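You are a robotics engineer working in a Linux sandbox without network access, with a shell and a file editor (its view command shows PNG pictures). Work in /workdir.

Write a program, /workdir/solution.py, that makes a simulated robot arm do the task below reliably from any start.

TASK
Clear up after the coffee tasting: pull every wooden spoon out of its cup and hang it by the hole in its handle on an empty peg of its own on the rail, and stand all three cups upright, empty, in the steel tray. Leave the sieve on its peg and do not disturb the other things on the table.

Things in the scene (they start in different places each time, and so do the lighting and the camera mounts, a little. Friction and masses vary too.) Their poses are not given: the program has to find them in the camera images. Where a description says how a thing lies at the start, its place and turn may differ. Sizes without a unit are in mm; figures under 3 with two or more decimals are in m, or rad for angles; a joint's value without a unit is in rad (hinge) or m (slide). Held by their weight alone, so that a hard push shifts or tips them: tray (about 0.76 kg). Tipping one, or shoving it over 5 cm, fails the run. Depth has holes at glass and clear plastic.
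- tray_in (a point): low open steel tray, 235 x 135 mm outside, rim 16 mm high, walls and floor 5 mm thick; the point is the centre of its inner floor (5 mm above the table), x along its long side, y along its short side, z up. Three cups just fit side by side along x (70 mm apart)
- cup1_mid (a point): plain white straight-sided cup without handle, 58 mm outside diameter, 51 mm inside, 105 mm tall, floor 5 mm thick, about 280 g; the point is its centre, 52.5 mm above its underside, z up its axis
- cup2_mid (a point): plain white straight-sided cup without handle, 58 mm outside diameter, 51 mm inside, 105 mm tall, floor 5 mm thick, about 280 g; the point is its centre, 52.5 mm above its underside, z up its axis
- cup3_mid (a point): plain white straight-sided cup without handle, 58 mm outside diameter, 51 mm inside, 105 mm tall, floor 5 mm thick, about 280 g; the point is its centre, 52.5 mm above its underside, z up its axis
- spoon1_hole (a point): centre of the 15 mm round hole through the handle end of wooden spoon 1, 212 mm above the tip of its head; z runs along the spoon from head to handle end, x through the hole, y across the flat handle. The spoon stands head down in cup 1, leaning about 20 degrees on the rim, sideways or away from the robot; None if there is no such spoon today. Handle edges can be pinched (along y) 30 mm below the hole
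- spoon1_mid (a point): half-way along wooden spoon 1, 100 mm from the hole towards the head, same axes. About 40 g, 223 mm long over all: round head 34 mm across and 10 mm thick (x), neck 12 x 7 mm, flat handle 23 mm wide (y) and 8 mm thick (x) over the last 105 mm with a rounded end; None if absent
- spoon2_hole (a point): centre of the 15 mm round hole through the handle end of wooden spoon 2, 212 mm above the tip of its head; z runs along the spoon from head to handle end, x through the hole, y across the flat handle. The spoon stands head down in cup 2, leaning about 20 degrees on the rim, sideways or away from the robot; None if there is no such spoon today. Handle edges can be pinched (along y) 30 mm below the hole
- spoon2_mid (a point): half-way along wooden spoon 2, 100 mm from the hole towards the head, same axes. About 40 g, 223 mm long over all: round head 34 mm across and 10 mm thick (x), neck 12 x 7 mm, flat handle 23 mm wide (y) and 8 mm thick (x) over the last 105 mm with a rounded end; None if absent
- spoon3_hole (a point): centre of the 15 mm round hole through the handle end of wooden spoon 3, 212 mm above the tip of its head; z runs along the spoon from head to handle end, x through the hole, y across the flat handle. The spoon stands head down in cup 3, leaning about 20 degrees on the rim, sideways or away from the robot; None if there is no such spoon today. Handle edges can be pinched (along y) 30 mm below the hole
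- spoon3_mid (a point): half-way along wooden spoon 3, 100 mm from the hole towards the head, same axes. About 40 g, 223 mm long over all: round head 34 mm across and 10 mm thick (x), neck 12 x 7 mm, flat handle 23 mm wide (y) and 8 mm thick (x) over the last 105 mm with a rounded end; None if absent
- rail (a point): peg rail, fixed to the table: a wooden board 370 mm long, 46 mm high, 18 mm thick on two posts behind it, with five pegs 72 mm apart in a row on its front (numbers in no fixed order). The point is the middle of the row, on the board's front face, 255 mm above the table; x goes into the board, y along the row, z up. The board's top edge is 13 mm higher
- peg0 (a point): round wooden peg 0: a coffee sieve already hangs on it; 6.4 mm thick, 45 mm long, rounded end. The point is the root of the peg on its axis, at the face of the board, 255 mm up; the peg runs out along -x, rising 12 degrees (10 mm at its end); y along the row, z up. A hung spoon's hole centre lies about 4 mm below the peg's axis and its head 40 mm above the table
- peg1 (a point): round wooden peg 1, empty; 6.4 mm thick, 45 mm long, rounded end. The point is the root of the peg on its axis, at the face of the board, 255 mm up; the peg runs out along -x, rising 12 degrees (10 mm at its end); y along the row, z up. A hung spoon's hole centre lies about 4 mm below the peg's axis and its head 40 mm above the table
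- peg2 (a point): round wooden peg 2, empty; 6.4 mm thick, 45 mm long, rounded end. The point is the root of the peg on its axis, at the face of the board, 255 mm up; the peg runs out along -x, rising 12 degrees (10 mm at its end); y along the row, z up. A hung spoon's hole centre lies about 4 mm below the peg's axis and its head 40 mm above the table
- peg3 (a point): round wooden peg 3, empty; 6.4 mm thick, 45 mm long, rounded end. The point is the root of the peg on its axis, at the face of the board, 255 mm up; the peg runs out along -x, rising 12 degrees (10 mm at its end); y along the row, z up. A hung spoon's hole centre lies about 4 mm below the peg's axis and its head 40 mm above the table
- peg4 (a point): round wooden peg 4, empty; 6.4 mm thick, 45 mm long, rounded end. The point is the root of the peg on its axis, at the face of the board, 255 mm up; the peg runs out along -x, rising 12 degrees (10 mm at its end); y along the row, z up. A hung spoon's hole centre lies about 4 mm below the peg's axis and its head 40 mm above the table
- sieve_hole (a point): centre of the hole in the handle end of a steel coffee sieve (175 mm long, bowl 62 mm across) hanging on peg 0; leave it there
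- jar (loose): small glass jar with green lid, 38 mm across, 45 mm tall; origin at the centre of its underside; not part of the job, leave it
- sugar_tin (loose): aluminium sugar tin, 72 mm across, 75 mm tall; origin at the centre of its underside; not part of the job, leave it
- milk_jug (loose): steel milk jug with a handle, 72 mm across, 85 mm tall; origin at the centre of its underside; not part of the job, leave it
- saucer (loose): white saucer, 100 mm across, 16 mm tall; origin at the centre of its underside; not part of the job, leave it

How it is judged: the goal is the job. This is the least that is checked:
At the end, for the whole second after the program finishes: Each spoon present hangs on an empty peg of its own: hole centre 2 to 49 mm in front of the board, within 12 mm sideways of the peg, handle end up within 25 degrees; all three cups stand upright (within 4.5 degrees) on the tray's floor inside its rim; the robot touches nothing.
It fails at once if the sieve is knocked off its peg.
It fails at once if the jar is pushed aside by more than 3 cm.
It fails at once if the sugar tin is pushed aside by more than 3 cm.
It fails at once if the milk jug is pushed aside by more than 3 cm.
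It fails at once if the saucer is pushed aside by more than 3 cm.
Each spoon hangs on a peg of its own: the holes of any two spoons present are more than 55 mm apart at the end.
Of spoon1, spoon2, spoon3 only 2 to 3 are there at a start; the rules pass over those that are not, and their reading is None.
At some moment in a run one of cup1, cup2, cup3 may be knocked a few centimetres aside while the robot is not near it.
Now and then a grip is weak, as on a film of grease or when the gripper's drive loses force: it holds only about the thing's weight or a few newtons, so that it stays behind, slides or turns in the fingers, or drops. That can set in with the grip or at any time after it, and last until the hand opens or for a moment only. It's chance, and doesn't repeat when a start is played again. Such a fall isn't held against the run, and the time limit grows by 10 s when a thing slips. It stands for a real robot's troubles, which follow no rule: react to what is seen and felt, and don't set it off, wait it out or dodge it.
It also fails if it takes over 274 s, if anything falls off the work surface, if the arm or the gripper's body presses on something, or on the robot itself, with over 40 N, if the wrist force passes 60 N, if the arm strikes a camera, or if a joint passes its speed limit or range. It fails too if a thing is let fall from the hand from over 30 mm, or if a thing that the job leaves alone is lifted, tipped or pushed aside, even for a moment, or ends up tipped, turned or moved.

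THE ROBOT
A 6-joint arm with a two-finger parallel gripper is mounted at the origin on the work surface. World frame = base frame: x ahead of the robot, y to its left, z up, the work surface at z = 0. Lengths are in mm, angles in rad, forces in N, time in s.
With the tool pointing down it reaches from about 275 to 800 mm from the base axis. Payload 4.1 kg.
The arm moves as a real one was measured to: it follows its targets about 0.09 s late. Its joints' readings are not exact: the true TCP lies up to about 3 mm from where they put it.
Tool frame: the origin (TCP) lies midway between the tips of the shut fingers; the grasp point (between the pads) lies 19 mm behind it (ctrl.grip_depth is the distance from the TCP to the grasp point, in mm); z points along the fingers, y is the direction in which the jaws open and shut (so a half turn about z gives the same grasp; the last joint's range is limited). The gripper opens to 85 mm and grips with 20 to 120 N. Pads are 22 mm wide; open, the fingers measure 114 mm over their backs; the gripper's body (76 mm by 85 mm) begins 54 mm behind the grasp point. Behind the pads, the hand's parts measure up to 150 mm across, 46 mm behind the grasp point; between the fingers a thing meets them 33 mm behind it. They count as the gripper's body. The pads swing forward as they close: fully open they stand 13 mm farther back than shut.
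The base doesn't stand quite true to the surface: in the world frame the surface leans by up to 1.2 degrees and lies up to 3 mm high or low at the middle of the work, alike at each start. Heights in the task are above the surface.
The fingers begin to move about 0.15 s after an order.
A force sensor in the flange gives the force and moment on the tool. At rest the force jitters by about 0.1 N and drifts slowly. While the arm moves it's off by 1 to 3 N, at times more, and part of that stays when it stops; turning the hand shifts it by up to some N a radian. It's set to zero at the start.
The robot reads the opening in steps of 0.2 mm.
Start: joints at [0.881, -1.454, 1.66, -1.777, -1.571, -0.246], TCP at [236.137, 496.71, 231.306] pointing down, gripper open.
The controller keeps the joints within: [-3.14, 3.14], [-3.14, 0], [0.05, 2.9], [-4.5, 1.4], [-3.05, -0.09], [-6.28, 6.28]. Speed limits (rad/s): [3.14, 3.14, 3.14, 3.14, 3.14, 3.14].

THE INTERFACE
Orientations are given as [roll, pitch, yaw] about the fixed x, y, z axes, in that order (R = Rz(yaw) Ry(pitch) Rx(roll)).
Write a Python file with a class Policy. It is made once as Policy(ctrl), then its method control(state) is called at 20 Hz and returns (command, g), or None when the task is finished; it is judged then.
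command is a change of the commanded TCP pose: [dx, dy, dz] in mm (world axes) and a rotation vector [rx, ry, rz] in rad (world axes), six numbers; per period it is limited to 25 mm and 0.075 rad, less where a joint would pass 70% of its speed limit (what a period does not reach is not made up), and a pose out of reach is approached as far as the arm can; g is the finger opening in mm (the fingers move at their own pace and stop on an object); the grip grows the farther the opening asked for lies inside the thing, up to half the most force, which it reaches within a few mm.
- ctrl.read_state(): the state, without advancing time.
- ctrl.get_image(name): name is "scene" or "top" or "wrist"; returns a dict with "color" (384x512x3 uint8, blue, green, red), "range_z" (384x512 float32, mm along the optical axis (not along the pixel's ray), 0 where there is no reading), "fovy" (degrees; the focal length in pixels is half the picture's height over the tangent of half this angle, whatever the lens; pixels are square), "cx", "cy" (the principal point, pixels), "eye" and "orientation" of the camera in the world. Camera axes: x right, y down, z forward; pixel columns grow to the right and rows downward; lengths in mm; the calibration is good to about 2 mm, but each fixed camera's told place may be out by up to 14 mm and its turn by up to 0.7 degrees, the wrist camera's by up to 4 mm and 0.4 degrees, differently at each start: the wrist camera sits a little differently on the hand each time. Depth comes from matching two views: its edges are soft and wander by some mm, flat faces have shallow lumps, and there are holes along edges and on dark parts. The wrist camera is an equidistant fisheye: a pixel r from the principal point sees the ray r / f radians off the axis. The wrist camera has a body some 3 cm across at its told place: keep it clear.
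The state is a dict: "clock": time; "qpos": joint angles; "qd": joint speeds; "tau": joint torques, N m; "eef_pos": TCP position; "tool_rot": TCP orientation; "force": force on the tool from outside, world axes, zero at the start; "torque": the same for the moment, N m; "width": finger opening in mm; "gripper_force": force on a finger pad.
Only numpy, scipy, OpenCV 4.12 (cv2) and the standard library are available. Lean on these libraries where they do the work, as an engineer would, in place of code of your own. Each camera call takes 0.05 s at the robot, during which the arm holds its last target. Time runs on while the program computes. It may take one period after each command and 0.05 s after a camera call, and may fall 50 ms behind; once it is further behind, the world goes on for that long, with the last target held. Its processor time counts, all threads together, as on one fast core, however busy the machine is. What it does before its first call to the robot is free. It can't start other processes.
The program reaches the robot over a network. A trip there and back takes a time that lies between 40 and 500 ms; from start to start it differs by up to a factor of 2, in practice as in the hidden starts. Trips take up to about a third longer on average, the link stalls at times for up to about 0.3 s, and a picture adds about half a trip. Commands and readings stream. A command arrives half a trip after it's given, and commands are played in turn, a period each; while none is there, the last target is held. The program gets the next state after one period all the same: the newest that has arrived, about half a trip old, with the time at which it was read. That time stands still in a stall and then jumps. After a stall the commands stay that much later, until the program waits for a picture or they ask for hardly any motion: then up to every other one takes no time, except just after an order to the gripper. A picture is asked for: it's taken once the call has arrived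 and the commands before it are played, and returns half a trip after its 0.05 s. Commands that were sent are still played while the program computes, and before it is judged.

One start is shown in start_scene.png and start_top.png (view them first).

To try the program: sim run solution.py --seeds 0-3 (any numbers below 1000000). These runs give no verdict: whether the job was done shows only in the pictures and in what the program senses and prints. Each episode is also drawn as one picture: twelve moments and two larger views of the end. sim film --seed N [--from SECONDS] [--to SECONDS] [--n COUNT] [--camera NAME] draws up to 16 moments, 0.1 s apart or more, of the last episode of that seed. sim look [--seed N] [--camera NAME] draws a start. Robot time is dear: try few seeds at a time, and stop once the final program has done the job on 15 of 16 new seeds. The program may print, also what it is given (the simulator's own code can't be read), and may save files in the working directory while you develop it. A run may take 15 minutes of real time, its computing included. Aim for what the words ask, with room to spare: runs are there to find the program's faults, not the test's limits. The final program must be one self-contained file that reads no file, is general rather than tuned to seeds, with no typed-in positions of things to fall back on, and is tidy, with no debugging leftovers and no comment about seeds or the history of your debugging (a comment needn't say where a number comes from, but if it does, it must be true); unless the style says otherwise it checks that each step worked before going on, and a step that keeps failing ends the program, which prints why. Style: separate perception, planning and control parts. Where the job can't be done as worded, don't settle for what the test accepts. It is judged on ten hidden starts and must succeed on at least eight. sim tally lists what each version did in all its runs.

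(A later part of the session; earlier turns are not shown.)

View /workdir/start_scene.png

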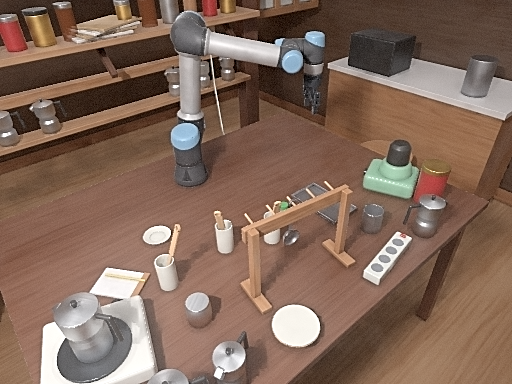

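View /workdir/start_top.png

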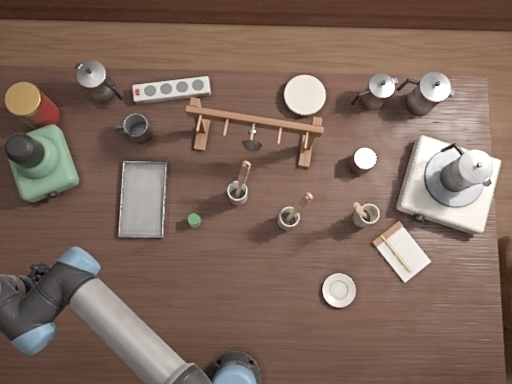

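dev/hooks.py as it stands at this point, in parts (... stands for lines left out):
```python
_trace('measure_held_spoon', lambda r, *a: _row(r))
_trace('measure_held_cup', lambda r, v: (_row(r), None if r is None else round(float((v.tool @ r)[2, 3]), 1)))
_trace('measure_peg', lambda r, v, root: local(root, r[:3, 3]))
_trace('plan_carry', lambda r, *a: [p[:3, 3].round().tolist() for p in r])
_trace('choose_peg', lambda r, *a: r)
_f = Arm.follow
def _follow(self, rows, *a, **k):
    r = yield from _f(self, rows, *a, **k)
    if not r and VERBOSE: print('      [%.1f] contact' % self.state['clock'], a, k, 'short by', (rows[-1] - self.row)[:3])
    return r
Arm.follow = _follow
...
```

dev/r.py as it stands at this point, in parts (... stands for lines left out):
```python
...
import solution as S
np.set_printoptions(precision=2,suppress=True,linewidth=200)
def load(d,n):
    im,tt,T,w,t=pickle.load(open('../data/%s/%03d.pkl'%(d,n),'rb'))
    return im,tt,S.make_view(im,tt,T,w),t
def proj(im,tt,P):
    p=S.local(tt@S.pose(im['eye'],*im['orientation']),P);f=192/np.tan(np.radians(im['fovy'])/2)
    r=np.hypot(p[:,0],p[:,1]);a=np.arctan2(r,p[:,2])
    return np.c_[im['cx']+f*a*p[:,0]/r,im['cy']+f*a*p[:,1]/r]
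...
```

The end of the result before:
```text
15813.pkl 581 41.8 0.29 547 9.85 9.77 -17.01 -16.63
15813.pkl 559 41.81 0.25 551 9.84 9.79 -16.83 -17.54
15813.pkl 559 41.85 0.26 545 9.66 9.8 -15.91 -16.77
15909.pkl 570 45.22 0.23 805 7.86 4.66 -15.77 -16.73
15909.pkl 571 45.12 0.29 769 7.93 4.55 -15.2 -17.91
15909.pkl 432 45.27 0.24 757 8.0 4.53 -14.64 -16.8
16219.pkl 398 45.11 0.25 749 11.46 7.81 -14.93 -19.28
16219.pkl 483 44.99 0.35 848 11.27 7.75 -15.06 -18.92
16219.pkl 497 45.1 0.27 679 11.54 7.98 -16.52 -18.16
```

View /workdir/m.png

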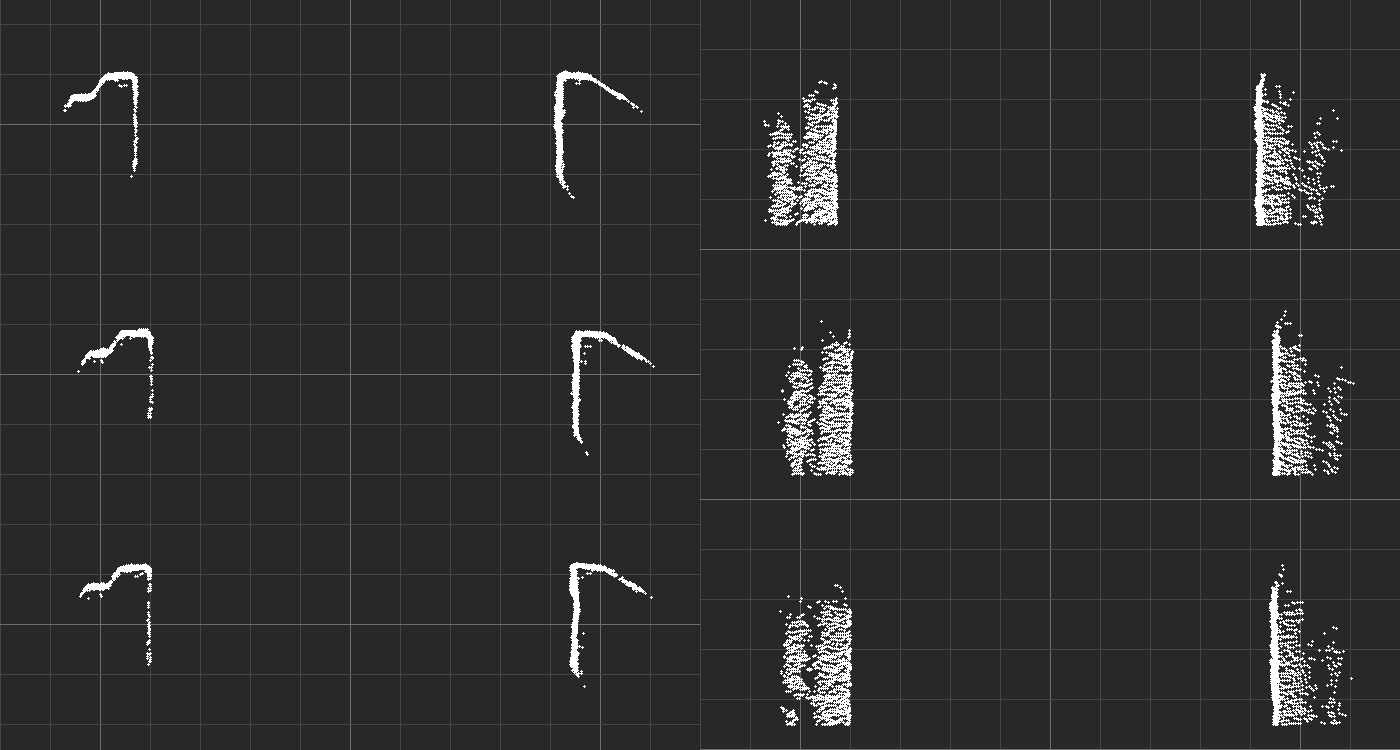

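```bash
cd /workdir; cp solution.py dev/v1_solution.py; cat > dev/edit1.py <<'E'
s=open('/workdir/solution.py').read()
def rep(a,b):
    global s
    assert s.count(a)==1,(s.count(a),a)
    s=s.replace(a,b)
def span(a,b,new):
    global s
    i=s.index(a); j=s.index(b,i) if b else len(s)
    s=s[:i]+new+s[j:]

rep('''FULLY_OPEN, PAD_HALF_WIDTH = 85.0, 11.0
''','''FULLY_OPEN, PAD_HALF_WIDTH = 85.0, 11.0
LEAST_SPOONS = 2
''')
rep('''    fixtures: np.ndarray = None                    # points of everything that stays where it is
    spoon_count: int = 0
''','''    first_seen: cKDTree = None                     # the fixtures of the first survey
    fixtures: np.ndarray = None                    # points of everything that stays where it is
    spoon_count: int = LEAST_SPOONS
''')
rep('''    frame: np.ndarray
    cup: Cup = None
''','''    frame: np.ndarray
    cup: Cup = None                                # None for one that has fallen
''')
span('def make_view(','def thin_out(','''def unproject(image):
    """Camera-frame points and colours of the fisheye picture, less the smeared pixels along depth edges."""
    depth = cv2.medianBlur(image["range_z"], 3)
    focal = len(depth) / 2 / np.tan(np.radians(image["fovy"]) / 2)
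    step = cv2.morphologyEx(depth, cv2.MORPH_GRADIENT, cv2.getStructuringElement(cv2.MORPH_CROSS, (3, 3)))
    v, u = np.nonzero(between(depth, 40, 1100) & (step < 9 * depth / focal + 1))
    x, y = (u - image["cx"]) / focal, (v - image["cy"]) / focal
    angle = np.hypot(x, y) + 1e-9
    spread = np.tan(angle) / angle
    return np.column_stack([x * spread, y * spread, np.ones(len(x))]) * depth[v, u, None], image["color"][v, u]


def told_camera(image):
    return pose(image["eye"], *image["orientation"])


def camera_correction(image, tool):
    """Tool-frame shift of the camera that makes a pad of the open hand appear where it really is."""
    x, y, z = local(tool, apply(told_camera(image), unproject(image)[0])).T
    pad = between(z, -42, -22)
    face = pad & (np.abs(x) < 5) & (np.abs(y - FULLY_OPEN / 2) < 7)
    if face.sum() < 100:
        raise StepFailed("the finger pad is not in view")
    face_y = np.median(y[face])
    edge = pad & between(y - face_y, 1.5, 6) & (np.abs(x - PAD_HALF_WIDTH) < 7)
    if edge.sum() < 50:
        raise StepFailed("the finger pad is not in view")
    return np.array([PAD_HALF_WIDTH - np.median(x[edge]), FULLY_OPEN / 2 - face_y, 0])


def make_view(image, camera, tool, opening):
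    points, colours = unproject(image)
    x, y, z = apply(inv(tool) @ camera, points).T
    x, y = np.abs(x), np.abs(y)
    fingers = (x < np.where(z > -40, PAD_HALF_WIDTH + 3, 27)) & between(y, opening / 2 - 1.5, 90) & (z < 5)
    palm = (x < 48) & (y < 90) & (z < -50)
    keep = ~(palm | fingers)
    return View(apply(camera, points[keep]), colours[keep], tool)


''')
rep('''    eye: np.ndarray
    tool''','''    tool''')
rep("self.colours, apply(frame, self.eye), frame @ self.tool","self.colours, frame @ self.tool")
rep('''def fit_surface(points):''','''def match(distance, frame, points):
    """How well the points lie on the shape, from 0 to 1."""
    return np.mean(1 / (1 + (distance(local(frame, points)) / 1.5) ** 2))


def long_axis(points):
    return np.linalg.svd(thin_out(voxels(points, 2.0), 1000) - points.mean(axis=0), full_matrices=False)[2][0]


def fit_surface(points):''')
rep('''# ---- cups

def cup_distance''','''def floor_height(tray, point):
    return TRAY_FLOOR if over_tray(tray, point) else 0.0


# ---- cups

def cup_distance''')
rep('''def measure_held_cup(view):''','''def fit_lying_cup(lump):
    """Pose (x up) of the cup on its side that these points show, or None."""
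    if len(lump) < 200 or not 50 < np.percentile(lump[:, 2], 98) < 75:
        return None
    ridge = lump[lump[:, 2] > np.percentile(lump[:, 2], 98) - 8]
    axis = long_axis(ridge)
    ends = np.percentile((ridge - ridge.mean(axis=0)) @ axis, [1, 99])
    if abs(np.ptp(ends) - CUP_HEIGHT) > 30:
        return None
    centre = ridge.mean(axis=0) + axis * ends.mean() - UP * (CUP_RADIUS - 3)
    fits = [fit_shape(cup_distance, pose_from_axes(centre - way * CUP_HEIGHT / 2, way, UP), lump, free=range(5))
            for way in (axis, -axis)]
    best = max(fits, key=lambda frame: match(cup_distance, frame, lump))
    return best if match(cup_distance, best, lump) > 0.5 else None


def measure_held_cup(view):''')
span('''def long_axis(points):
    return np.linalg.svd(thin_out(voxels(points, 2.0), 1000) - points.mean(axis=0), full_matrices=False)[2][0]


def fit_spoon''','def find_hung_spoon','''def fit_spoon(points, guesses, free=(0, 3, 4, 5)):
    """The best fit of the spoon to points that include its handle, or None if none matches them.
    Each guess is a pair of directions: towards the handle end, and into the handle's visible face."""
    fits = []
    for towards_end, facing in guesses:
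        frame = pose_from_axes(np.median(points, axis=0), towards_end, facing)
        for _ in range(2):
            x, y, z = local(frame, points).T
            end = np.percentile(z, 99.7)
            flat = between(z, end - 95, end - 8)
            if flat.sum() < 30:
                break
            middle = np.mean(np.percentile(y[flat], [2, 98]))
            frame = frame @ pose([np.median(x[flat]) + HANDLE_THICKNESS / 2, middle, end - HANDLE_END])
            frame = fit_shape(spoon_distance, frame, points, free)
        else:
            fits.append((match(spoon_distance, frame, points), frame))
            if fits[-1][0] > 0.9:
                break
    score, frame = max(fits, key=lambda fit: fit[0], default=(0, None))
    return frame if score > 0.5 else None


def find_standing_spoon(points, cup):
    """Pose of the spoon whose handle rises out of this cup, or None."""
    near = between(points[:, 2], CUP_HEIGHT + 15, 238) & (norm(points[:, :2] - cup.xy, axis=1) < 90)
    for lump in clusters(points[near])[:3]:
        if len(lump) < 60 or np.ptp(lump[:, 2]) < 50:
            continue
        axis = long_axis(lump)
        axis *= np.sign(axis[2])
        middle = lump.mean(axis=0)
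        foot = middle - axis * (middle[2] - CUP_HEIGHT / 2) / axis[2]
        if norm(foot[:2] - cup.xy) < CUP_RADIUS:
            leaning = pose_from_axes(middle, axis, -UP)
            return fit_spoon(lump, [(axis, (leaning @ pose(yaw=twist))[:3, 0]) for twist in (0, 0.9, -0.9)])
    return None


def fit_fallen_spoon(lump, points):
    """Pose of the spoon of which `lump` is a piece; `points` may hold its other pieces."""
    if len(lump) < 80:
        return None
    axis = long_axis(lump)
    x, y, z = local(pose_from_axes(lump.mean(axis=0), axis, -UP), points).T
    pieces = points[(np.hypot(x, y) < HEAD_RADIUS + 5) & (np.abs(z) < 200)]
    if not 150 < np.ptp(pieces @ axis) < 250:
        return None
    axis = long_axis(pieces)
    return fit_spoon(pieces, [(axis, -UP), (-axis, -UP)])


def refind_spoon(view, spoon):
    """Pose of a known spoon in a close view, or None."""
    if spoon.cup:
        return find_standing_spoon(view.points, spoon.cup)
    points = view.points[view.points[:, 2] > 3]
    nearby = local(spoon.frame, points)
    lump = points[(spoon_distance(nearby) < 9) & (nearby[:, 0] < 0)]
    return fit_spoon(lump, [(spoon.frame[:3, 2], spoon.frame[:3, 0])]) if len(lump) > 300 else None


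def measure_held_spoon(view, root=None):
    """Pose of the gripped spoon in the tool frame, or None; `root` is a peg that may run through its hole."""
    points = view.points[view.colours.max(axis=1) > 70]
    if root is not None:
        x, y, z = local(root @ pose(pitch=PEG_RISE), points).T
        on_shaft = (x > -PEG_LENGTH - 3) & (np.hypot(y, z) < PEG_RADIUS + 2)
        points = points[~on_shaft & (local(root, points)[:, 0] < -4)]
    points = local(view.tool, points)
    x, y, z = points.T
    lumps = clusters(points[(np.abs(y) < 14) & between(z, -55, 45) & between(x, -70, 52)], 2.0)
    lumps = [lump for lump in lumps if len(lump) > 500 and np.min(norm(lump + [0, 0, 15], axis=1)) < 25]
    if not lumps:
        return None
    axis = long_axis(lumps[0]) * [1, 0, 1]
    axis *= np.sign(axis @ [1, 0, -1])
    return fit_spoon(lumps[0], [(axis, np.cross([0, -1, 0], axis))], free=(0, 4))


''')
span('def without_movables','def track_cups','''def without_movables(points, scene):
    for cup in scene.cups:
        points = points[cup_distance(local(cup.frame, points)) > 14]
    for frame in [spoon.frame for spoon in scene.spoons] + list(scene.hung.values()):
        points = points[spoon_distance(local(frame, points)) > 14]
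    on_rim = (np.abs(rim_distance(local(scene.tray, points))) < 7) & (points[:, 2] < TRAY_RIM + 2)
    return points[~on_rim & (points[:, 2] > np.where(over_tray(scene.tray, points), TRAY_FLOOR, 0) + 4)]


def add_fallen(points, scene):
    """Look for missing cups and spoons among the points that the first survey did not show."""
    rest = without_movables(points, scene)
    fresh = rest[scene.first_seen.query(rest, distance_upper_bound=7)[0] > 7]
    for lump in clusters(fresh)[:12]:
        if len(without_movables(lump, scene)) < len(lump) / 2:
            continue
        if len(scene.cups) < CUP_COUNT and (frame := fit_lying_cup(lump)) is not None:
            scene.cups.append(Cup(frame))
        elif spoons_found(scene) < scene.spoon_count and (frame := fit_fallen_spoon(lump, fresh)) is not None:
            scene.spoons.append(Spoon(frame))


def spoons_found(scene):
    return len(scene.spoons) + len(scene.hung)


def all_found(scene):
    return len(scene.cups) == CUP_COUNT and spoons_found(scene) >= scene.spoon_count


def read_scene(views, scene=None):
    """Build the scene from the survey's views, or bring an earlier one up to date."""
    points = np.vstack([levelled(view) for view in views])
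    points = points[points[:, 2] > 2.5]
    if scene is None:
        rail = find_rail(points)
        scene = Scene(rail, find_tray(points), find_sieve_peg(points, rail))
    else:
        scene.tray = refine_tray(points, scene.tray)
    scene.cups = find_upright_cups(points)
    scene.spoons = [Spoon(frame, cup) for cup in scene.cups if (frame := find_standing_spoon(points, cup)) is not None]
    scene.hung = {peg: frame for peg in range(len(PEG_OFFSETS)) if peg != scene.sieve_peg
                  and (frame := find_hung_spoon(points, peg_root(scene.rail, peg))) is not None}
    if scene.first_seen and not all_found(scene):
        add_fallen(points, scene)
    scene.spoon_count = max(scene.spoon_count, spoons_found(scene))
    scene.fixtures = voxels(without_movables(points, scene), 5.0, min_count=3)
    scene.first_seen = scene.first_seen or cKDTree(scene.fixtures)
    return scene


''')
rep("if len(handle) < 60 or","if len(handle) < 40 or")

# ---------------- planning
rep('''PINCH_ANGLES = np.radians([58, 50, 66, 43])  # between the tool's axis and the spoon's, best first
''','''PINCH_ANGLES = np.radians([58, 50, 66, 43])  # between the tool's axis and the spoon's, best first
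FLAT_PINCH_ANGLES = np.radians([64, 58, 70])
''')
rep('''CARRY_LOW, CARRY_HIGH = TRAY_RIM + 10, CUP_HEIGHT + 25
''','''CARRY_LOW, CARRY_HIGH = TRAY_RIM + 10, CUP_HEIGHT + 25
CARRY_SPEED = 110.0
''')
span('class Space:','# ---- trajectories','''def tray_points(frame):
    grid = np.mgrid[-115:116:5, -65:66:5, TRAY_RIM:TRAY_RIM + 1].reshape(3, -1).T
    return apply(frame, grid[np.abs(rim_distance(grid)) < 1])


class Space:
    """Clearance of the robot, and of what it carries, from the scene less the `ignored` cups and spoons."""
    FAR = 50.0

    def __init__(self, scene, ignored=(), with_tray=True):
        parts = [scene.fixtures] + [spoon_points(frame) for frame in scene.hung.values()]
        parts += [cup_points(cup.frame) for cup in scene.cups if cup not in ignored]
        parts += [spoon_points(spoon.frame) for spoon in scene.spoons if spoon not in ignored]
        self.tree = cKDTree(np.vstack(parts + ([tray_points(scene.tray)] if with_tray else [])))

    def sphere_clearance(self, centres, radii):
        distance = self.tree.query(centres, distance_upper_bound=np.max(radii) + self.FAR)[0]
        return np.minimum(np.min(distance - radii, axis=-1), self.FAR)

    def clearances(self, frames, spheres):
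        """The clearance at each tool pose; -inf for all if the arm cannot take one of them."""
        frames = np.reshape(frames, (-1, 4, 4))
        joints, wrist2, wrist1, elbow = arm_posture(frames)
        if not np.all(between(joints, JOINT_LOW, JOINT_HIGH)):
            return np.full(len(frames), -np.inf)
        hand = np.einsum("nij,kj->nki", frames[:, :3, :3], spheres[:, :3]) + frames[:, None, :3, 3]
        forearm = wrist1[:, None] + np.linspace(0, 1, 7)[:, None] * (elbow - wrist1)[:, None]
        arm = np.concatenate([forearm, wrist2[:, None], (wrist1 + wrist2)[:, None] / 2], axis=1)
        from_forearm = np.min(norm(hand[:, :, None] - forearm[:, None], axis=3) - spheres[:, 3, None], axis=(1, 2)) - 52
        bulky = spheres[:, 3] > 11  # all but the fingertips, which may reach down to the table
        from_table = np.minimum((hand[..., 2] - spheres[:, 3])[:, bulky].min(axis=1), arm[..., 2].min(axis=1) - 62)
        return np.min([from_forearm, from_table, self.sphere_clearance(hand, spheres[:, 3]),
                       self.sphere_clearance(arm, 62.0)], axis=0)

    def clearance(self, frames, spheres):
        return self.clearances(frames, spheres).min()


''')
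span('def plan_transit','def best_option','''def backed_off(frame, distance):
    return frame @ pose([0, 0, -distance])


def plan_transit(space, start, goal, spheres, speed):
    """A quick and roomy trajectory to the goal: straight, or up, across and down. None if all are blocked."""
    here = to_frames(start[None])[0]
    least = min(6, space.clearance([here, goal], spheres) - 4)
    heights = (190, 260, 330, 390, 450, 510)
    plain = [[goal]] + [[at_height(here, z), at_height(goal, z), goal] for z in heights]
    detours = [[shifted(here, away), at_height(shifted(here, away), z), at_height(goal, z), goal]
               for away in ([-80, 0, 10], [-160, 0, 10], [80, 0, 10]) for z in heights[1::2]]
    for routes in (plain, detours):
        options = []
        for route in routes:
            rows = trajectory(start, route, speed)
            room = space.clearances(to_frames(rows), spheres)
            if room.min() > least:
                options.append((np.sum(1 + 25 * np.maximum(1 - room / 45, 0) ** 2), rows))
        if options:
            return min(options, key=lambda option: option[0])[1]
    return None


''')
span('''def backed_off(frame, distance):
    return frame @ pose([0, 0, -distance])


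def pinch_pose''','def way_out_of_cup','''def tip_height(scene, tool):
    """Height of the lower corner of the shut pads above the table or the tray's floor."""
    corners = apply(tool, [[PAD_HALF_WIDTH, 0, 0], [-PAD_HALF_WIDTH, 0, 0]])
    return corners[:, 2].min() - floor_height(scene.tray, tool[:3, 3])


def pinch_pose(scene, spoon_frame, angle, below_hole=PINCH_BELOW_HOLE):
    """Tool pose that pinches the spoon's edges, as deep as what it lies on allows."""
    tool = spoon_frame @ tool_pose([0, 0, -below_hole], tilt=angle) @ pose([0, 0, PINCH_BITE])
    return backed_off(tool, max(1 - tip_height(scene, tool), 0) / max(-tool[2, 2], 0.3))


def look_pose(grasp):
    """Where the hand stops for a close look before it pinches."""
    return at_height(backed_off(grasp, 60), grasp[2, 3] + 68)


def pinch_room(space, grasp):
    if grasp[2, 2] > -0.3:
        return -np.inf
    return space.clearance([look_pose(grasp), backed_off(grasp, 40), grasp], hand_spheres(SPOON_OPENING))


def plan_pinch(scene, space, frame):
    """Clearance and tool pose for pinching the handle of the spoon at `frame` so that it can be hung."""
    angles = PINCH_ANGLES if frame[2, 2] > 0.4 else FLAT_PINCH_ANGLES
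    grasps = (pinch_pose(scene, frame @ pose(yaw=side), angle) for side in (0, np.pi) for angle in angles)
    return best_option((pinch_room(space, grasp), grasp) for grasp in grasps)


def plan_any_pinch(scene, space, frame):
    """Clearance and tool pose for pinching a fallen spoon wherever there is room."""
    grasps = (pinch_pose(scene, frame, angle, below_hole) @ pose(yaw=side)
              for below_hole in (75, 125, 160, 30, -HEAD_CENTRE)
              for angle in np.radians([90, 112, 68, 130]) for side in (0, np.pi))
    return best_option((pinch_room(space, grasp), grasp) for grasp in grasps)


def places_around(xy, distances):
    """Places near `xy`, nearest first, and at each distance those towards the robot first."""
    turns = np.arctan2(-xy[1], -xy[0]) + np.radians([0, 45, -45, 90, -90, 135, -135, 180])
    return [xy + distance * np.array([np.cos(turn), np.sin(turn)])
            for distance in distances for turn in (turns if distance else turns[:1])]


def plan_open_place(scene, space, tool, held):
    """Clearance and tool pose for laying the gripped spoon flat where its handle can be pinched."""
    frame, body = tool @ held, spoon_spheres(np.eye(4))
    along = np.arctan2(frame[1, 2], frame[0, 2])

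    def options():
        for xy in places_around(apply(frame, [0, 0, HANDLE_START])[:2], (80, 160, 240, 320)):
            for turn in np.radians([0, 45, -45, 90, -90, 180]):
                flat = pose([*xy, HANDLE_THICKNESS / 2 + 2], pitch=np.pi / 2, yaw=along + turn) @ pose([0, 0, -HANDLE_START])
                centres = apply(flat, body[:, :3])
                room = space.sphere_clearance(centres, body[:, 3])
                if room > 8 and not over_tray(scene.tray, centres).any():
                    place = flat @ inv(held)
                    yield min(room, pinch_room(space, place), plan_pinch(scene, space, flat)[0]), place

    return best_option(options())


''')
rep('''def on_peg(root''','''def plan_return(scene, tool, held):
    """An empty cup for the gripped spoon and the tool poses that lower the spoon into it, or None."""
    spheres = np.vstack([hand_spheres(SPOON_OPENING), spoon_spheres(held)[-5:]])
    empty = [cup for cup in scene.cups if cup.upright and all(spoon.cup is not cup for spoon in scene.spoons)]

    def options():
        for cup in sorted(empty, key=lambda c: norm(c.xy - tool[:2, 3])):
            space = Space(scene, [cup])
            for yaw in (heading(tool), 0, 0.8, -0.8, 1.5, -1.5):
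                base = pose([*cup.xy, floor_height(scene.tray, cup.frame[:3, 3])], yaw=yaw)
                head = base @ pose([-8, 0, CUP_FLOOR + HEAD_RADIUS + 3], pitch=np.radians(15))
                frame = head @ pose([0, 0, -HEAD_CENTRE])
                poses = [shifted(frame @ inv(held), offset) for offset in (*way_out_of_cup(frame, cup)[::-1], 0 * UP)]
                yield space.clearance(poses, spheres), poses

    return best_option(options())[1]


def on_peg(root''')
rep("An empty cup for the gripped spoon and the tool poses that lower the spoon into it, or None.","Tool poses that lower the gripped spoon into an empty cup, or None.")
span('def thread_depth','def choose_peg','''def thread_depth(held):
    """How near the board the hole may come before the fingertips do; None if the grip is unfit for hanging."""
    corners = np.array([[-PAD_HALF_WIDTH, 0, 0], [PAD_HALF_WIDTH, 0, 0]])
    reach = local(held @ pose(pitch=-HANG_LEAN), corners)[:, 0].max()
    angle = np.degrees(np.arccos(-held[2, 2]))
    return max(reach, 8) + 8 if 33 < angle < 80 and reach < 22 and local(held, corners[0])[2] < -20 else None


''')
rep('''    """The empty peg with room for the hand and spoon, preferring one with empty neighbours."""''','''    """The nearest empty peg with room for the hand and spoon, if possible not next to the sieve; or None."""''')
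span('def plan_cup_grasp','def plan_low_route','''def plan_cup_grasp(scene, cup, slot, earlier=None):
    """The hand's (yaw at the cup, yaw at the slot), or None. At the slot the jaws open across the tray.
    An `earlier` choice is kept while it is clear."""
    space, hand = Space(scene, [cup]), hand_spheres(FULLY_OPEN)

    def room(yaws):
        places = zip((cup.xy, slot_place(scene.tray, slot)), yaws)
        return space.clearance([cup_grasp_pose(xy, yaw, z) for xy, yaw in places for z in (5, 40, 80, 120)], hand)

    if earlier and room(earlier) > ROOM / 2:
        return earlier
    choices = ((yaw + turn, yaw) for turn in np.radians([0, 20, -20, 45, -45, 70, -70, 90])
               for yaw in heading(scene.tray) + np.array([0, np.pi]))
    return best_option(((room(yaws), yaws) for yaws in choices), least=-3)[1]


''')
rep('''def plan_low_route(space, start, goal, spheres):
    """Corners (x, y) of a way round the obstacles for the tool held like `goal`; None if there is none."""''','''def plan_low_route(space, start, goal, spheres):
    """Corners (x, y) of the best way round the obstacles for the tool held like `goal`."""''')
span('''    route = cv2.approxPolyDP''','# ======================================================================= control','''    return cv2.approxPolyDP(np.float32(route), 0.6 * cell, False)[:, 0].astype(float)


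def over_slot(tray, slot, yaw, held):
    """Tool pose that has the gripped cup at carrying height above the slot."""
    tool = cup_grasp_pose((0, 0), yaw, CARRY_LOW)
    return shifted(tool, np.append(slot_place(tray, slot) - (tool @ held)[:2, 3], 0))


def plan_carry(scene, cup, start, held, goal):
    """Trajectory that takes the lifted cup to `goal`: low over the table and round things if there is
    a way, else over them. None if both are blocked."""
    space, here = Space(scene, [cup], with_tray=False), to_frames(start[None])[0]
    spheres = np.vstack([hand_spheres(2 * CUP_RADIUS), cup_spheres(held)])
    least = min(4, space.clearance([here, goal], spheres) - 2)
    shadow = placed_spheres(held, [12 - CARRY_LOW], CUP_RADIUS)  # keeps the cup from passing over flat things
    corners = plan_low_route(space, here, goal, np.vstack([spheres[spheres[:, 2] > -150], shadow]))
    low = [shifted(goal, np.append(xy - goal[:2, 3], 0)) for xy in corners[1:-1]] + [goal]
    top = goal[2, 3] + CARRY_HIGH - CARRY_LOW
    for route in (low, [at_height(here, top), at_height(goal, top), goal]):
        rows = trajectory(start, route, CARRY_SPEED)
        if space.clearance(to_frames(rows), spheres) > least:
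            return rows
    return None


def up_to_rim(tray, start, rows):
    """The part of a carry that ends just before the tray's rim; all of it if it starts there."""
    if over_tray(tray, start[:3], CUP_RADIUS + 35):
        return rows
    stop = np.argmax(over_tray(tray, rows[:, :3], CUP_RADIUS + 12))
    return trajectory(start, to_frames(rows[stop::-2][::-1]), CARRY_SPEED)


def can_stand(scene, cup, xy):
    """Whether the cup can be stood at `xy`, clear of other things and of the tray's rim."""
    column = cup_spheres(pose([*xy, -12]))
    return Space(scene, [cup]).sphere_clearance(column[:, :3], column[:, 3]) > 1


def plan_lying_cup_grasp(scene, cup):
    """Tool pose that grips a cup on its side near the rim, slanting so that it can be stood up; or None."""
    space, hand = Space(scene, [cup]), hand_spheres(FULLY_OPEN)
    mouth = pose_from_axes(apply(cup.frame, [0, 0, CUP_HEIGHT - 14]), cup.frame[:3, 2], -UP)
    grasps = (mouth @ tool_pose([0, 0, 0], tilt=angle) @ pose([0, 0, 14], yaw=side)
              for angle in np.radians([50, 60, 42]) for side in (np.pi, 0))
    return best_option((space.clearance([backed_off(grasp, d) for d in (0, 40, 90)], hand), grasp) for grasp in grasps)[1]


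def plan_standing_place(scene, cup, held):
    """Tool pose that stands the gripped cup on a free part of the table, or None."""
    space, hand = Space(scene, [cup]), hand_spheres(FULLY_OPEN)

    def options():
        for xy in places_around(apply(cup.frame, [0, 0, CUP_HEIGHT / 2])[:2], (0, 70, 140, 210)):
            if norm(xy) > 380 and not over_tray(scene.tray, np.append(xy, 0), 2 * CUP_RADIUS):
                around = space.sphere_clearance(np.array([[*xy, 10], [*xy, 70]]), 2 * CUP_RADIUS)
                for turn in np.radians([0, 45, -45, 90, -90, 180]):
                    tool = pose([*xy, 0], yaw=turn) @ inv(held)
                    tool = pose([*xy, 0], yaw=2 * turn + heading(cup.frame @ inv(held)) - heading(tool)) @ inv(held)
                    yield min(around, space.clearance([tool, backed_off(tool, 70)], hand)), tool

    return best_option(options())[1]


''')
rep('''                for turn in np.radians([0, 45, -45, 90, -90, 180]):
                    tool = pose([*xy, 0], yaw=turn) @ inv(held)
                    tool = pose([*xy, 0], yaw=2 * turn + heading(cup.frame @ inv(held)) - heading(tool)) @ inv(held)
''','''                for turn in np.radians([0, 45, -45, 90, -90, 180]):
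                    tool = pose([*xy, 0], yaw=unturned + turn) @ inv(held)
''')
rep('''    space, hand = Space(scene, [cup]), hand_spheres(FULLY_OPEN)

    def options():
        for xy in places_around(apply(cup.frame''','''    space, hand = Space(scene, [cup]), hand_spheres(FULLY_OPEN)
    unturned = heading(cup.frame @ inv(held)) - heading(inv(held))

    def options():
        for xy in places_around(apply(cup.frame''')

# ---------------- control
rep('''        self.opening = FULLY_OPEN

    @property''','''        self.opening = FULLY_OPEN
        self.camera_shift = None

    @property''')
span('    def follow(','class Policy','''    def load_guard(self):
        """A test for a grip that weakens, or a carried weight that leaves the hand."""
        lifts = [self.state["force"][2]]

        def tripped():
            lifts.append(self.state["force"][2])
            return not self.grip_is_firm() or (len(lifts) > 6 and np.mean(lifts[-3:]) - np.median(lifts[-25:-3]) > 1.9)

        return tripped

    def follow(self, rows, limit=14.0, watch=lambda: False):
        """Play a trajectory. On contact, or if `watch` trips, back up to where that began and return False."""
        contact, played = self.force_guard(limit), [self.row]

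        def guard():
            return contact() or watch()

        for row in rows:
            yield from self.step_to(row)
            played.append(self.row)
            if guard():
                break
        else:
            if (yield from self.settle(guard)):
                return True
        now = to_row(self.measured(), self.row)
        reached = np.argmin(norm((np.array(played) - now) * [1, 1, 1, 100, 100, 100], axis=1))
        yield from self.hold(PERIOD)
        for row in played[max(reached - 3, 0):][::-1]:
            yield from self.step_to(row)
        yield from self.settle()
        return False

    def try_move(self, *waypoints, speed=150.0, limit=14.0):
        return (yield from self.follow(trajectory(self.row, waypoints, speed), limit))

    def move(self, *waypoints, speed=150.0, limit=14.0):
        if not (yield from self.try_move(*waypoints, speed=speed, limit=limit)):
            raise StepFailed("unexpected contact")

    def touch_down(self, most):
        """Go down slowly, by `most` at most, and stop at the first touch."""
        yield from self.try_move(shifted(self.pose, -most * UP), speed=6, limit=2.3)

    def grip(self, opening):
        """Order a finger opening and wait for the fingers to stop."""
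        self.opening = opening
        yield from self.hold(0.4)
        for _ in range(15):
            width = self.state["width"]
            yield from self.hold(0.09)
            if abs(self.state["width"] - width) < 0.3:
                break

    def holds_something(self):
        return self.state["width"] > self.opening + 3

    def grip_is_firm(self):
        return self.state["gripper_force"] > 25

    def let_go(self, opening, distance=60.0):
        yield from self.grip(opening)
        yield from self.move(backed_off(self.pose, distance))

    def close_on(self, size):
        """Grip a thing of this width; let go again and fail if it does not feel right."""
        before = self.opening
        yield from self.grip(max(size - 9, 0))
        width, force = self.state["width"], self.state["gripper_force"]
        if abs(width - size) > 4.5 or not self.grip_is_firm():
            yield from self.let_go(before)
            raise StepFailed(f"bad grip: {width:.0f} mm and {force:.0f} N on a thing {size:.0f} mm wide")

    def look(self):
        """A view from the wrist camera. The first one, with the hand open, also calibrates its mount."""
        image = self.ctrl.get_image("wrist")
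        if self.camera_shift is None:
            self.camera_shift = camera_correction(image, inv(self.to_table) @ self.pose)
        camera = shifted(self.to_table @ told_camera(image), self.pose[:3, :3] @ self.camera_shift)
        return make_view(image, camera, self.pose, self.state["width"])


# ======================================================================= the job

# Viewpoints that cover the table in front of the robot, and further ones for when a thing is missing.
SURVEY_POSES = [tool_pose([400, 270, 400], tilt=0.35), tool_pose([400, 0, 400], tilt=0.35),
                tool_pose([400, -280, 400], tilt=0.35), tool_pose([520, 0, 400], tilt=0.8)]
SEARCH_POSES = [tool_pose([680, -180, 400], tilt=0.4), tool_pose([680, 180, 400], tilt=0.4),
                tool_pose([320, 180, 380]), tool_pose([320, -180, 380])]
MAX_FAILURES = 5


def planned(plan, trouble):
    if plan is None:
        raise StepFailed(trouble)
    return plan


class Job:
    """The sequence of steps. Each checks its result; after a failure the scene is surveyed anew."""

    def __init__(self, arm):
        self.arm = arm
        self.scene = None

    def log(self, text):
        print(f"{self.arm.state['clock']:6.1f} s  {text}")

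    def run(self):
        failures = Counter()
        step = self.survey
        while step:
            name = step.__name__.replace("_", " ")
            try:
                yield from step()
            except StepFailed as failure:
                failures[name] += 1
                self.log(f"{name} failed: {failure}")
                if failures[name] >= MAX_FAILURES:
                    self.log(f"giving up: {name} failed {MAX_FAILURES} times")
                    return
                step = self.survey
            else:
                step = self.next_step() or (None if step == self.survey else self.survey)
        self.log("done: the spoons hang on the rail and the cups stand in the tray")

    def next_step(self):
        scene = self.scene
        if any(spoon.cup for spoon in scene.spoons):
            return self.hang_spoon
        if scene.spoons:
            reachable = any(self.pinch_plan(spoon)[0] > ROOM / 3 for spoon in scene.spoons)
            return self.hang_spoon if reachable else self.fetch_spoon
        if not all(cup.upright for cup in scene.cups):
            return self.right_cup
        if any(slot_of(scene.tray, cup) is None for cup in scene.cups):
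            return self.move_cup
        return None

    def transit(self, goal, load=np.empty((0, 4)), ignored=(), speed=330.0):
        arm = self.arm
        spheres = np.vstack([hand_spheres(max(arm.opening, arm.state["width"])), load])
        rows = plan_transit(Space(self.scene, ignored), arm.row, goal, spheres, speed)
        if not (yield from arm.follow(planned(rows, "no clear way for the arm"))):
            raise StepFailed("unexpected contact on the way")

    def survey(self):
        arm = self.arm
        if self.scene is None:
            yield from arm.move(at_height(arm.pose, 330), speed=250)
        else:
            yield from self.transit(at_height(SURVEY_POSES[0], arm.pose[2, 3]))
        arm.opening = FULLY_OPEN
        views = yield from self.sweep(SURVEY_POSES)
        if self.scene is None:
            surface = fit_surface(np.vstack([view.points[::8] for view in views]))
            arm.level(surface)
            views = [view.moved(inv(surface)) for view in views]
        scene = self.scene = read_scene(views, self.scene)
        if not all_found(scene):
            read_scene(views + (yield from self.sweep(SEARCH_POSES)), scene)
        fallen = sum(not cup.upright for cup in scene.cups) + sum(not spoon.cup for spoon in scene.spoons)
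        placed = sum(slot_of(scene.tray, cup) is not None for cup in scene.cups)
        self.log(f"survey: {placed} of {len(scene.cups)} cups in the tray, "
                 f"{len(scene.hung)} of {spoons_found(scene)} spoons hung, {fallen} things fallen")
        if not all_found(scene):
            raise StepFailed(f"expected {CUP_COUNT} cups and at least {scene.spoon_count} spoons")

    def sweep(self, poses):
        views = []
        for frame in poses:
            yield from self.arm.move(frame, speed=350)
            views.append(self.arm.look())
        return views

    # ---- spoons

    def pinch_plan(self, spoon, planner=plan_pinch):
        return planner(self.scene, Space(self.scene, [spoon]), spoon.frame)

    def hang_spoon(self):
        arm, scene = self.arm, self.scene
        standing = [spoon for spoon in scene.spoons if spoon.cup]
        spoon = max(standing or scene.spoons, key=lambda s: (min(self.pinch_plan(s)[0], ROOM), s.frame[0, 3]))
        yield from self.pinch(spoon, plan_pinch)
        held = inv(arm.pose) @ spoon.frame
        yield from self.lift_spoon(spoon)
        try:
            held = self.check_spoon(arm.look())
            if not arm.grip_is_firm():
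                raise StepFailed("the grip on the spoon is weak")
            for _ in range(3):
                planned(thread_depth(held), "the spoon has shifted too far in the fingers")
                peg = planned(choose_peg(scene, held, arm.pose[:2, 3]), "no room at any empty peg")
                root = peg_root(scene.rail, peg)
                yield from self.transit(on_peg(root, PEG_STANDOFF) @ inv(held), spoon_spheres(held), speed=250)
                if (yield from self.thread(root)):
                    break
                held = self.check_spoon(arm.look())
            else:
                raise StepFailed("the spoon does not go on the peg")
        except StepFailed:
            yield from self.return_spoon(held)
            raise
        yield from self.release_on_peg(peg)

    def pinch(self, spoon, planner):
        """Look at the spoon from close by, then close the fingers on its edges."""
        arm, scene = self.arm, self.scene
        arm.opening = SPOON_OPENING
        grasp = planned(self.pinch_plan(spoon, planner)[1], "no room to pinch the spoon")
        for _ in range(3):
            yield from self.transit(look_pose(grasp))
            view = arm.look()
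            track_cups(scene, view)
            if planner is plan_any_pinch:
                break
            spoon.frame = planned(refind_spoon(view, spoon), "the spoon is no longer where it was")
            grasp = planned(self.pinch_plan(spoon, planner)[1], "no room to pinch the spoon")
            if np.all(np.less(gap(look_pose(grasp), arm.pose), (20, 0.3))):
                break
        else:
            raise StepFailed("the spoon keeps moving")
        if tip_height(scene, grasp) > 5:
            yield from arm.move(backed_off(grasp, 40), grasp, speed=90, limit=8)
        else:
            yield from arm.move(backed_off(grasp, 40), shifted(grasp, 3 * UP), speed=60, limit=8)
            yield from arm.touch_down(11)
            yield from arm.move(shifted(arm.pose, PAD_SWING * UP), speed=20)
        yield from arm.close_on(spoon_width(local(spoon.frame, grasp[:3, 3])[2]))

    def lift_spoon(self, spoon):
        arm, grasp = self.arm, self.arm.pose
        offsets = way_out_of_cup(spoon.frame, spoon.cup) if spoon.cup else [70 * UP]
        if not (yield from arm.try_move(*(shifted(grasp, offset) for offset in offsets), speed=100, limit=9)):
            yield from arm.try_move(grasp, speed=40, limit=5)
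            yield from arm.let_go(SPOON_OPENING)
            raise StepFailed("the spoon is stuck")
        self.scene.spoons.remove(spoon)

    def check_spoon(self, view, root=None):
        if not self.arm.holds_something():
            raise StepFailed("the spoon slipped out of the fingers")
        return planned(measure_held_spoon(view, root), "the spoon is not seen in the fingers")

    def thread(self, root):
        """Line the hole up with the peg, both seen in one picture, and slide it on; True if it is on."""
        arm = self.arm
        for _ in range(4):
            view = arm.look()
            held, root = self.check_spoon(view), measure_peg(view, root)
            depth = thread_depth(held)
            if depth is None:
                return False
            lined_up = on_peg(root, PEG_STANDOFF) @ inv(held)
            if np.all(np.less(gap(lined_up, arm.pose), (2.5, 0.05))):
                break
            yield from arm.move(lined_up, speed=60)
        else:
            return False
        yield from arm.try_move(lined_up, on_peg(root, depth) @ inv(held), speed=35, limit=5)
        held = measure_held_spoon(arm.look(), root)
        if held is not None:
            x, y, z = local(root @ pose(pitch=PEG_RISE), (arm.pose @ held)[:3, 3])
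            if -x < PEG_LENGTH - 13 and np.hypot(y, z) < HOLE_RADIUS - 0.5:
                yield from arm.try_move(shifted(arm.pose, -UP * np.clip(z + 2.5, 0, 3)), speed=20, limit=5)
                return True
        if not arm.holds_something():
            yield from arm.grip(SPOON_OPENING - 8)
        yield from arm.move(lined_up, speed=50)
        return False

    def release_on_peg(self, peg):
        arm, scene = self.arm, self.scene
        yield from arm.grip(SPOON_OPENING - 8)
        yield from arm.move(shifted(arm.pose, scene.rail[:3, :3] @ [-70, 0, 25]), speed=100)
        frame = planned(find_hung_spoon(arm.look().points, peg_root(scene.rail, peg)), "the spoon is not on its peg")
        scene.hung[peg] = frame
        self.log(f"spoon hung, {-local(scene.rail, frame[:3, 3])[0]:.0f} mm in front of the board")

    def return_spoon(self, held):
        """Stand the spoon in an empty cup, if it is still in the hand, so that it can be gripped afresh."""
        arm = self.arm
        if arm.holds_something():
            seen = measure_held_spoon(arm.look())
            held = held if seen is None else seen
            poses = planned(plan_return(self.scene, arm.pose, held), "no cup to put the spoon back in")
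            yield from self.transit(poses[0], spoon_spheres(held), speed=200)
            seen = measure_held_spoon(arm.look())
            if seen is not None:
                poses = [frame @ held @ inv(seen) for frame in poses]
            if arm.holds_something():
                yield from arm.try_move(*poses, speed=60, limit=4)
            yield from arm.let_go(SPOON_OPENING)

    def fetch_spoon(self):
        """Bring a fallen spoon whose handle cannot be reached out into the open."""
        arm, scene = self.arm, self.scene
        spoon = scene.spoons[0]
        yield from self.pinch(spoon, plan_any_pinch)
        grasp = arm.pose
        held = inv(grasp) @ spoon.frame
        try:
            place = planned(plan_open_place(scene, Space(scene, [spoon]), grasp, held)[1], "no room to lay the spoon")
            yield from arm.move(shifted(grasp, 30 * UP), speed=60, limit=8)
            yield from self.transit(shifted(place, 30 * UP), spoon_spheres(held), [spoon], speed=150)
            yield from arm.try_move(shifted(place, 3 * UP), speed=30, limit=4)
            if not arm.holds_something():
                raise StepFailed("the spoon slipped out of the fingers")
            spoon.frame = shifted(place @ held, -UP)
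        finally:
            yield from arm.let_go(SPOON_OPENING)

    # ---- cups

    def move_cup(self):
        arm, scene = self.arm, self.scene
        cup, slot = choose_cup(scene)
        yaw = yield from self.grip_cup(cup, slot)
        try:
            view, held = yield from self.carry_cup(cup, slot, yaw)
            scene.tray = refine_tray(view.points, scene.tray)
        except StepFailed:
            yield from self.abandon_cup()
            raise
        yield from self.set_cup_down(view, held, slot_place(scene.tray, slot))
        cup.frame = pose([*slot_place(scene.tray, slot), 0])
        if cup not in track_cups(scene, arm.look()) or slot_of(scene.tray, cup) != slot:
            raise StepFailed("the cup does not stand in its place in the tray")
        self.log(f"cup placed, {norm(cup.xy - slot_place(scene.tray, slot)):.1f} mm from the middle of its place")

    def grip_cup(self, cup, slot):
        """Look at the cup from above, then grip it; returns the hand's yaw for the slot."""
        arm, scene = self.arm, self.scene
        arm.opening = FULLY_OPEN
        yaws = planned(plan_cup_grasp(scene, cup, slot), "no room to grip the cup")
        for _ in range(3):
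            yield from self.transit(cup_grasp_pose(cup.xy, yaws[0], 120))
            view = arm.look()
            if cup not in track_cups(scene, view):
                raise StepFailed("the cup is no longer where it was")
            if find_standing_spoon(view.points, cup) is not None:
                raise StepFailed("the cup is not empty")
            yaws = planned(plan_cup_grasp(scene, cup, slot, yaws), "no room to grip the cup")
            if np.all(np.less(gap(cup_grasp_pose(cup.xy, yaws[0], 120), arm.pose), (15, 0.1))):
                break
        else:
            raise StepFailed("the cup keeps moving")
        grasp = cup_grasp_pose(cup.xy, yaws[0], floor_height(scene.tray, cup.frame[:3, 3]))
        yield from arm.move(shifted(grasp, 70 * UP), grasp, speed=130, limit=8)
        yield from arm.close_on(2 * CUP_RADIUS)
        return yaws[1]

    def carry_cup(self, cup, slot, yaw):
        """Lift the cup and take it above its slot, checking it at the tray's rim and whenever it feels odd.
        Returns the last view and the cup's pose in the tool frame."""
        arm, scene = self.arm, self.scene
        yield from arm.move(cup_grasp_pose(arm.pose[:2, 3], heading(arm.pose), CARRY_LOW), speed=60, limit=25)
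        for _ in range(8):
            view = arm.look()
            held = planned(measure_held_cup(view) if arm.holds_something() else None, "the cup slipped out of the fingers")
            frame, goal = arm.pose @ held, over_slot(scene.tray, slot, yaw, held)
            if np.all(np.less(gap(goal, arm.pose), (5, 0.05))):
                return view, held
            cup.frame = pose([*frame[:2, 3], 0])
            track_cups(scene, view)
            secure = arm.grip_is_firm() and frame[2, 3] > TRAY_RIM + 5 and frame[2, 2] > 0.995
            if not secure and can_stand(scene, cup, frame[:2, 3]):
                raise StepFailed("the cup is slipping in the fingers")
            rows = planned(plan_carry(scene, cup, arm.row, held, goal), "no clear way to the tray")
            yield from arm.follow(up_to_rim(scene.tray, arm.row, rows), 8, arm.load_guard() if secure else None)
        raise StepFailed("the cup does not get to the tray")

    def set_cup_down(self, view, held, xy):
        """Stand the gripped cup upright at `xy`, let go and rise."""
        arm = self.arm
        floor = floor_height(self.scene.tray, np.append(xy, 0))
        around = view.points[(norm(view.points[:, :2] - xy, axis=1) < 60) & (np.abs(view.points[:, 2] - floor) < 4)]
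        floor = np.median(around[:, 2]) if len(around) > 50 else floor
        now = arm.pose @ held
        down = pose([*xy, floor], yaw=heading(now)) @ inv(held)
        if now[2, 3] > floor + 4:
            yield from arm.try_move(at_height(down, arm.pose[2, 3]), shifted(down, 3 * UP), speed=40, limit=6)
        yield from arm.touch_down(6)
        yield from arm.let_go(FULLY_OPEN, 125)

    def abandon_cup(self):
        """Stand the cup where it is, if it is still in the hand, so that it can be gripped afresh."""
        arm = self.arm
        view = arm.look()
        held = measure_held_cup(view)
        if held is not None:
            yield from self.set_cup_down(view, held, (arm.pose @ held)[:2, 3])
            return
        if arm.holds_something():
            yield from arm.touch_down(arm.pose[2, 3] - (CUP_HEIGHT - CUP_BITE))
        yield from arm.let_go(FULLY_OPEN)

    def right_cup(self):
        """Stand up a cup that lies on its side."""
        arm, scene = self.arm, self.scene
        cup = next(cup for cup in scene.cups if not cup.upright)
        arm.opening = FULLY_OPEN
        grasp = planned(plan_lying_cup_grasp(scene, cup), "no room to grip the fallen cup")
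        for _ in range(3):
            yield from self.transit(backed_off(grasp, 90))
            cup.frame = planned(refind_lying_cup(arm.look(), cup), "the fallen cup is no longer where it was")
            grasp = planned(plan_lying_cup_grasp(scene, cup), "no room to grip the fallen cup")
            if np.all(np.less(gap(backed_off(grasp, 90), arm.pose), (20, 0.25))):
                break
        else:
            raise StepFailed("the fallen cup keeps moving")
        held = inv(grasp) @ cup.frame
        place = planned(plan_standing_place(scene, cup, held), "no room to stand the cup")
        yield from arm.move(backed_off(grasp, 60), grasp, speed=80, limit=8)
        yield from arm.close_on(2 * CUP_RADIUS)
        try:
            yield from arm.move(shifted(grasp, 40 * UP), speed=60, limit=25)
            yield from self.transit(shifted(place, 25 * UP), cup_spheres(held), [cup], speed=120)
            yield from arm.try_move(shifted(place, 7 * UP), speed=30, limit=5)
            yield from arm.touch_down(14)
        finally:
            yield from arm.let_go(FULLY_OPEN, 70)
        cup.frame = arm.pose @ pose([0, 0, 70]) @ held
        yield from self.survey()


''')
rep('''limit=14.0, watch=lambda: False):''','''limit=14.0, watch=None):''')
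rep("return contact() or watch()","return contact() or (watch is not None and watch())")
rep('''def cup_grasp_pose(''','''def choose_cup(scene):
    """The next cup and its slot: the cup nearest the tray goes to the free slot farthest from the robot."""
    slots = {cup: slot_of(scene.tray, cup) for cup in scene.cups}
    free = set(range(len(SLOT_OFFSETS))) - set(slots.values())
    cup = min((cup for cup in scene.cups if slots[cup] is None), key=lambda c: norm(c.xy - scene.tray[:2, 3]))
    if over_tray(scene.tray, cup.frame[:3, 3]):
        return cup, min(free, key=lambda slot: norm(slot_place(scene.tray, slot) - cup.xy))
    return cup, max(free, key=lambda slot: norm(slot_place(scene.tray, slot)))


def cup_grasp_pose(''')
rep('''def measure_held_cup(view):''','''def refind_lying_cup(view, cup):
    points = view.points[view.points[:, 2] > TRAY_RIM + 3]
    lumps = clusters(points[cup_distance(local(cup.frame, points)) < 20])
    return fit_lying_cup(lumps[0]) if lumps else None


def measure_held_cup(view):''')
rep('''def fit_spoon(points''','''def spoon_width(z):
    return HANDLE_WIDTH if z > HANDLE_START else NECK_WIDTH if z > HEAD_CENTRE + HEAD_RADIUS else 2 * HEAD_RADIUS


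def fit_spoon(points''')
rep('''SPOON_OPENING = 48.0
''','''SPOON_OPENING = 48.0
PAD_SWING = 2.4                              # the pads come this much lower as they close on a spoon
''')
open('/workdir/solution.py','w').write(s)
E
python3 dev/edit1.py
python3 - <<'E'
s=open('/workdir/dev/hooks.py').read()
i=s.index('def _look');j=s.index('def _row')
s=s[:i]+'''_mv = make_view
def make_view(im, camera, tool, w):
    pickle.dump((im, camera, tool, w, _A[0].state['clock']), open('%s/%03d.pkl' % (_D, _n[0]), 'wb'))
    _n[0] += 1
    pickle.dump(_log, open(_D + '/log', 'wb')) if _n[0] % 4 == 0 else None
    return _mv(im, camera, tool, w)
'''+s[j:]
s=s.replace("_trace('plan_carry', lambda r, *a: [p[:3, 3].round().tolist() for p in r])","_trace('plan_carry', lambda r, *a: None if r is None else (len(r), 'maxz', r[:, 2].max().round()))\n_trace('camera_correction', lambda r, *a: r)")
s=s.replace("'contact' % self","'contact' % self").replace("if not r and VERBOSE: print('      [%.1f] contact' % self.state['clock'], a, k,","if not r and VERBOSE and a[0] != 2.3: print('      [%.1f] contact' % self.state['clock'], a[0],")
open('/workdir/dev/hooks.py','w').write(s)
s=open('/workdir/dev/r.py').read()
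s=s.replace("return im,tt,S.make_view(im,tt,T,w),t","return im,tt,S.make_view(im,tt,T,w),t").replace("S.local(tt@S.pose(im['eye'],*im['orientation']),P)","S.local(tt,P)")
open('/workdir/dev/r.py','w').write(s)
E
cd dev; cat > t2.py <<'E'
from r import *
import time
d='r218121562';sh=None
def old(n):
    global sh
    im,tt,T,w,t=pickle.load(open('../data/%s/%03d.pkl'%(d,n),'rb'))
    if sh is None: sh=S.camera_correction(im,np.linalg.inv(tt)@T);print(sh)
    return S.make_view(im,S.shifted(tt@S.told_camera(im),T[:3,:3]@sh),T,w)
vs=[old(i) for i in range(4)]
surf=S.fit_surface(np.vstack([v.points[::8] for v in vs]));vs=[v.moved(np.linalg.inv(surf)) for v in vs]
sc=S.read_scene(vs);print(len(sc.cups),len(sc.spoons),len(sc.fixtures))
for a,b,peg in((6,7,3),(11,12,4),(16,17,0)):
    v=old(a);root=S.measure_peg(v,S.peg_root(sc.rail,peg));h=S.measure_held_spoon(v);v2=old(b);h2=S.measure_held_spoon(v2,root)
    print(S.to_row(h),S.to_row(h2),S.thread_depth(h),S.local(root@S.pose(pitch=S.PEG_RISE),(v2.tool@h2)[:3,3]))
print(S.to_row(S.measure_held_cup(old(21))))
for s in sc.spoons: print(S.to_row(s.frame),S.plan_pinch(sc,S.Space(sc,[s]),s.frame)[0])
sc.spoons.pop(); print([S.to_row(p) for p in S.plan_return(sc,v.tool,h)])
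print(S.arm_posture(np.array(S.SURVEY_POSES+S.SEARCH_POSES))[0])
E
python3 t2.py
```

```text
[1.01 0.57 0.  ]
3 3 11933
[ 26.47  -0.27 -27.72   3.14  -1.     0.  ] [ 26.4   -0.49 -27.77   3.14  -1.     0.  ] 19.053392071309588 [-20.23   1.6   -0.06]
[ 24.13  -0.51 -26.23   3.14  -0.96   0.  ] [ 23.93  -0.74 -26.27   3.14  -0.96   0.  ] 18.231275882567573 [-19.47   1.77  -0.2 ]
[ 25.93  -0.14 -27.51   3.14  -1.     0.  ] [ 26.05  -0.12 -27.73   3.14  -1.     0.  ] 19.168772352394896 [-20.4    1.02   0.18]
[-0.43 -0.01 65.48  3.14  0.    0.  ]
[519.37  48.54 203.9   -0.03   0.39   1.14] 44.26825059086445
[ 574.24 -265.91  202.99   -0.05    0.37    0.09] 20.197418708578525
[ 461.36 -226.62  203.61   -0.05    0.37   -0.03] 50.0
[array([ 452.07, -219.21,  297.56,    3.14,   -0.74,    0.14]), array([ 452.07, -219.21,  235.56,    3.14,   -0.74,    0.14]), array([ 444.14, -220.3 ,  175.56,    3.14,   -0.74,    0.14])]
[[ 0.39 -1.8   1.68 -1.77 -1.7 ]
 [-0.45 -2.06  1.84 -1.66 -1.42]
 [-1.07 -1.79  1.63 -1.59 -1.27]
 [-0.42 -1.98  2.06 -2.4  -1.27]
 [-0.53 -1.33  1.22 -1.81 -1.37]
 [ 0.08 -1.32  1.23 -1.87 -1.6 ]
 [ 0.14 -1.91  1.68 -1.34 -1.57]
 [-0.88 -1.91  1.68 -1.34 -1.57]]
```

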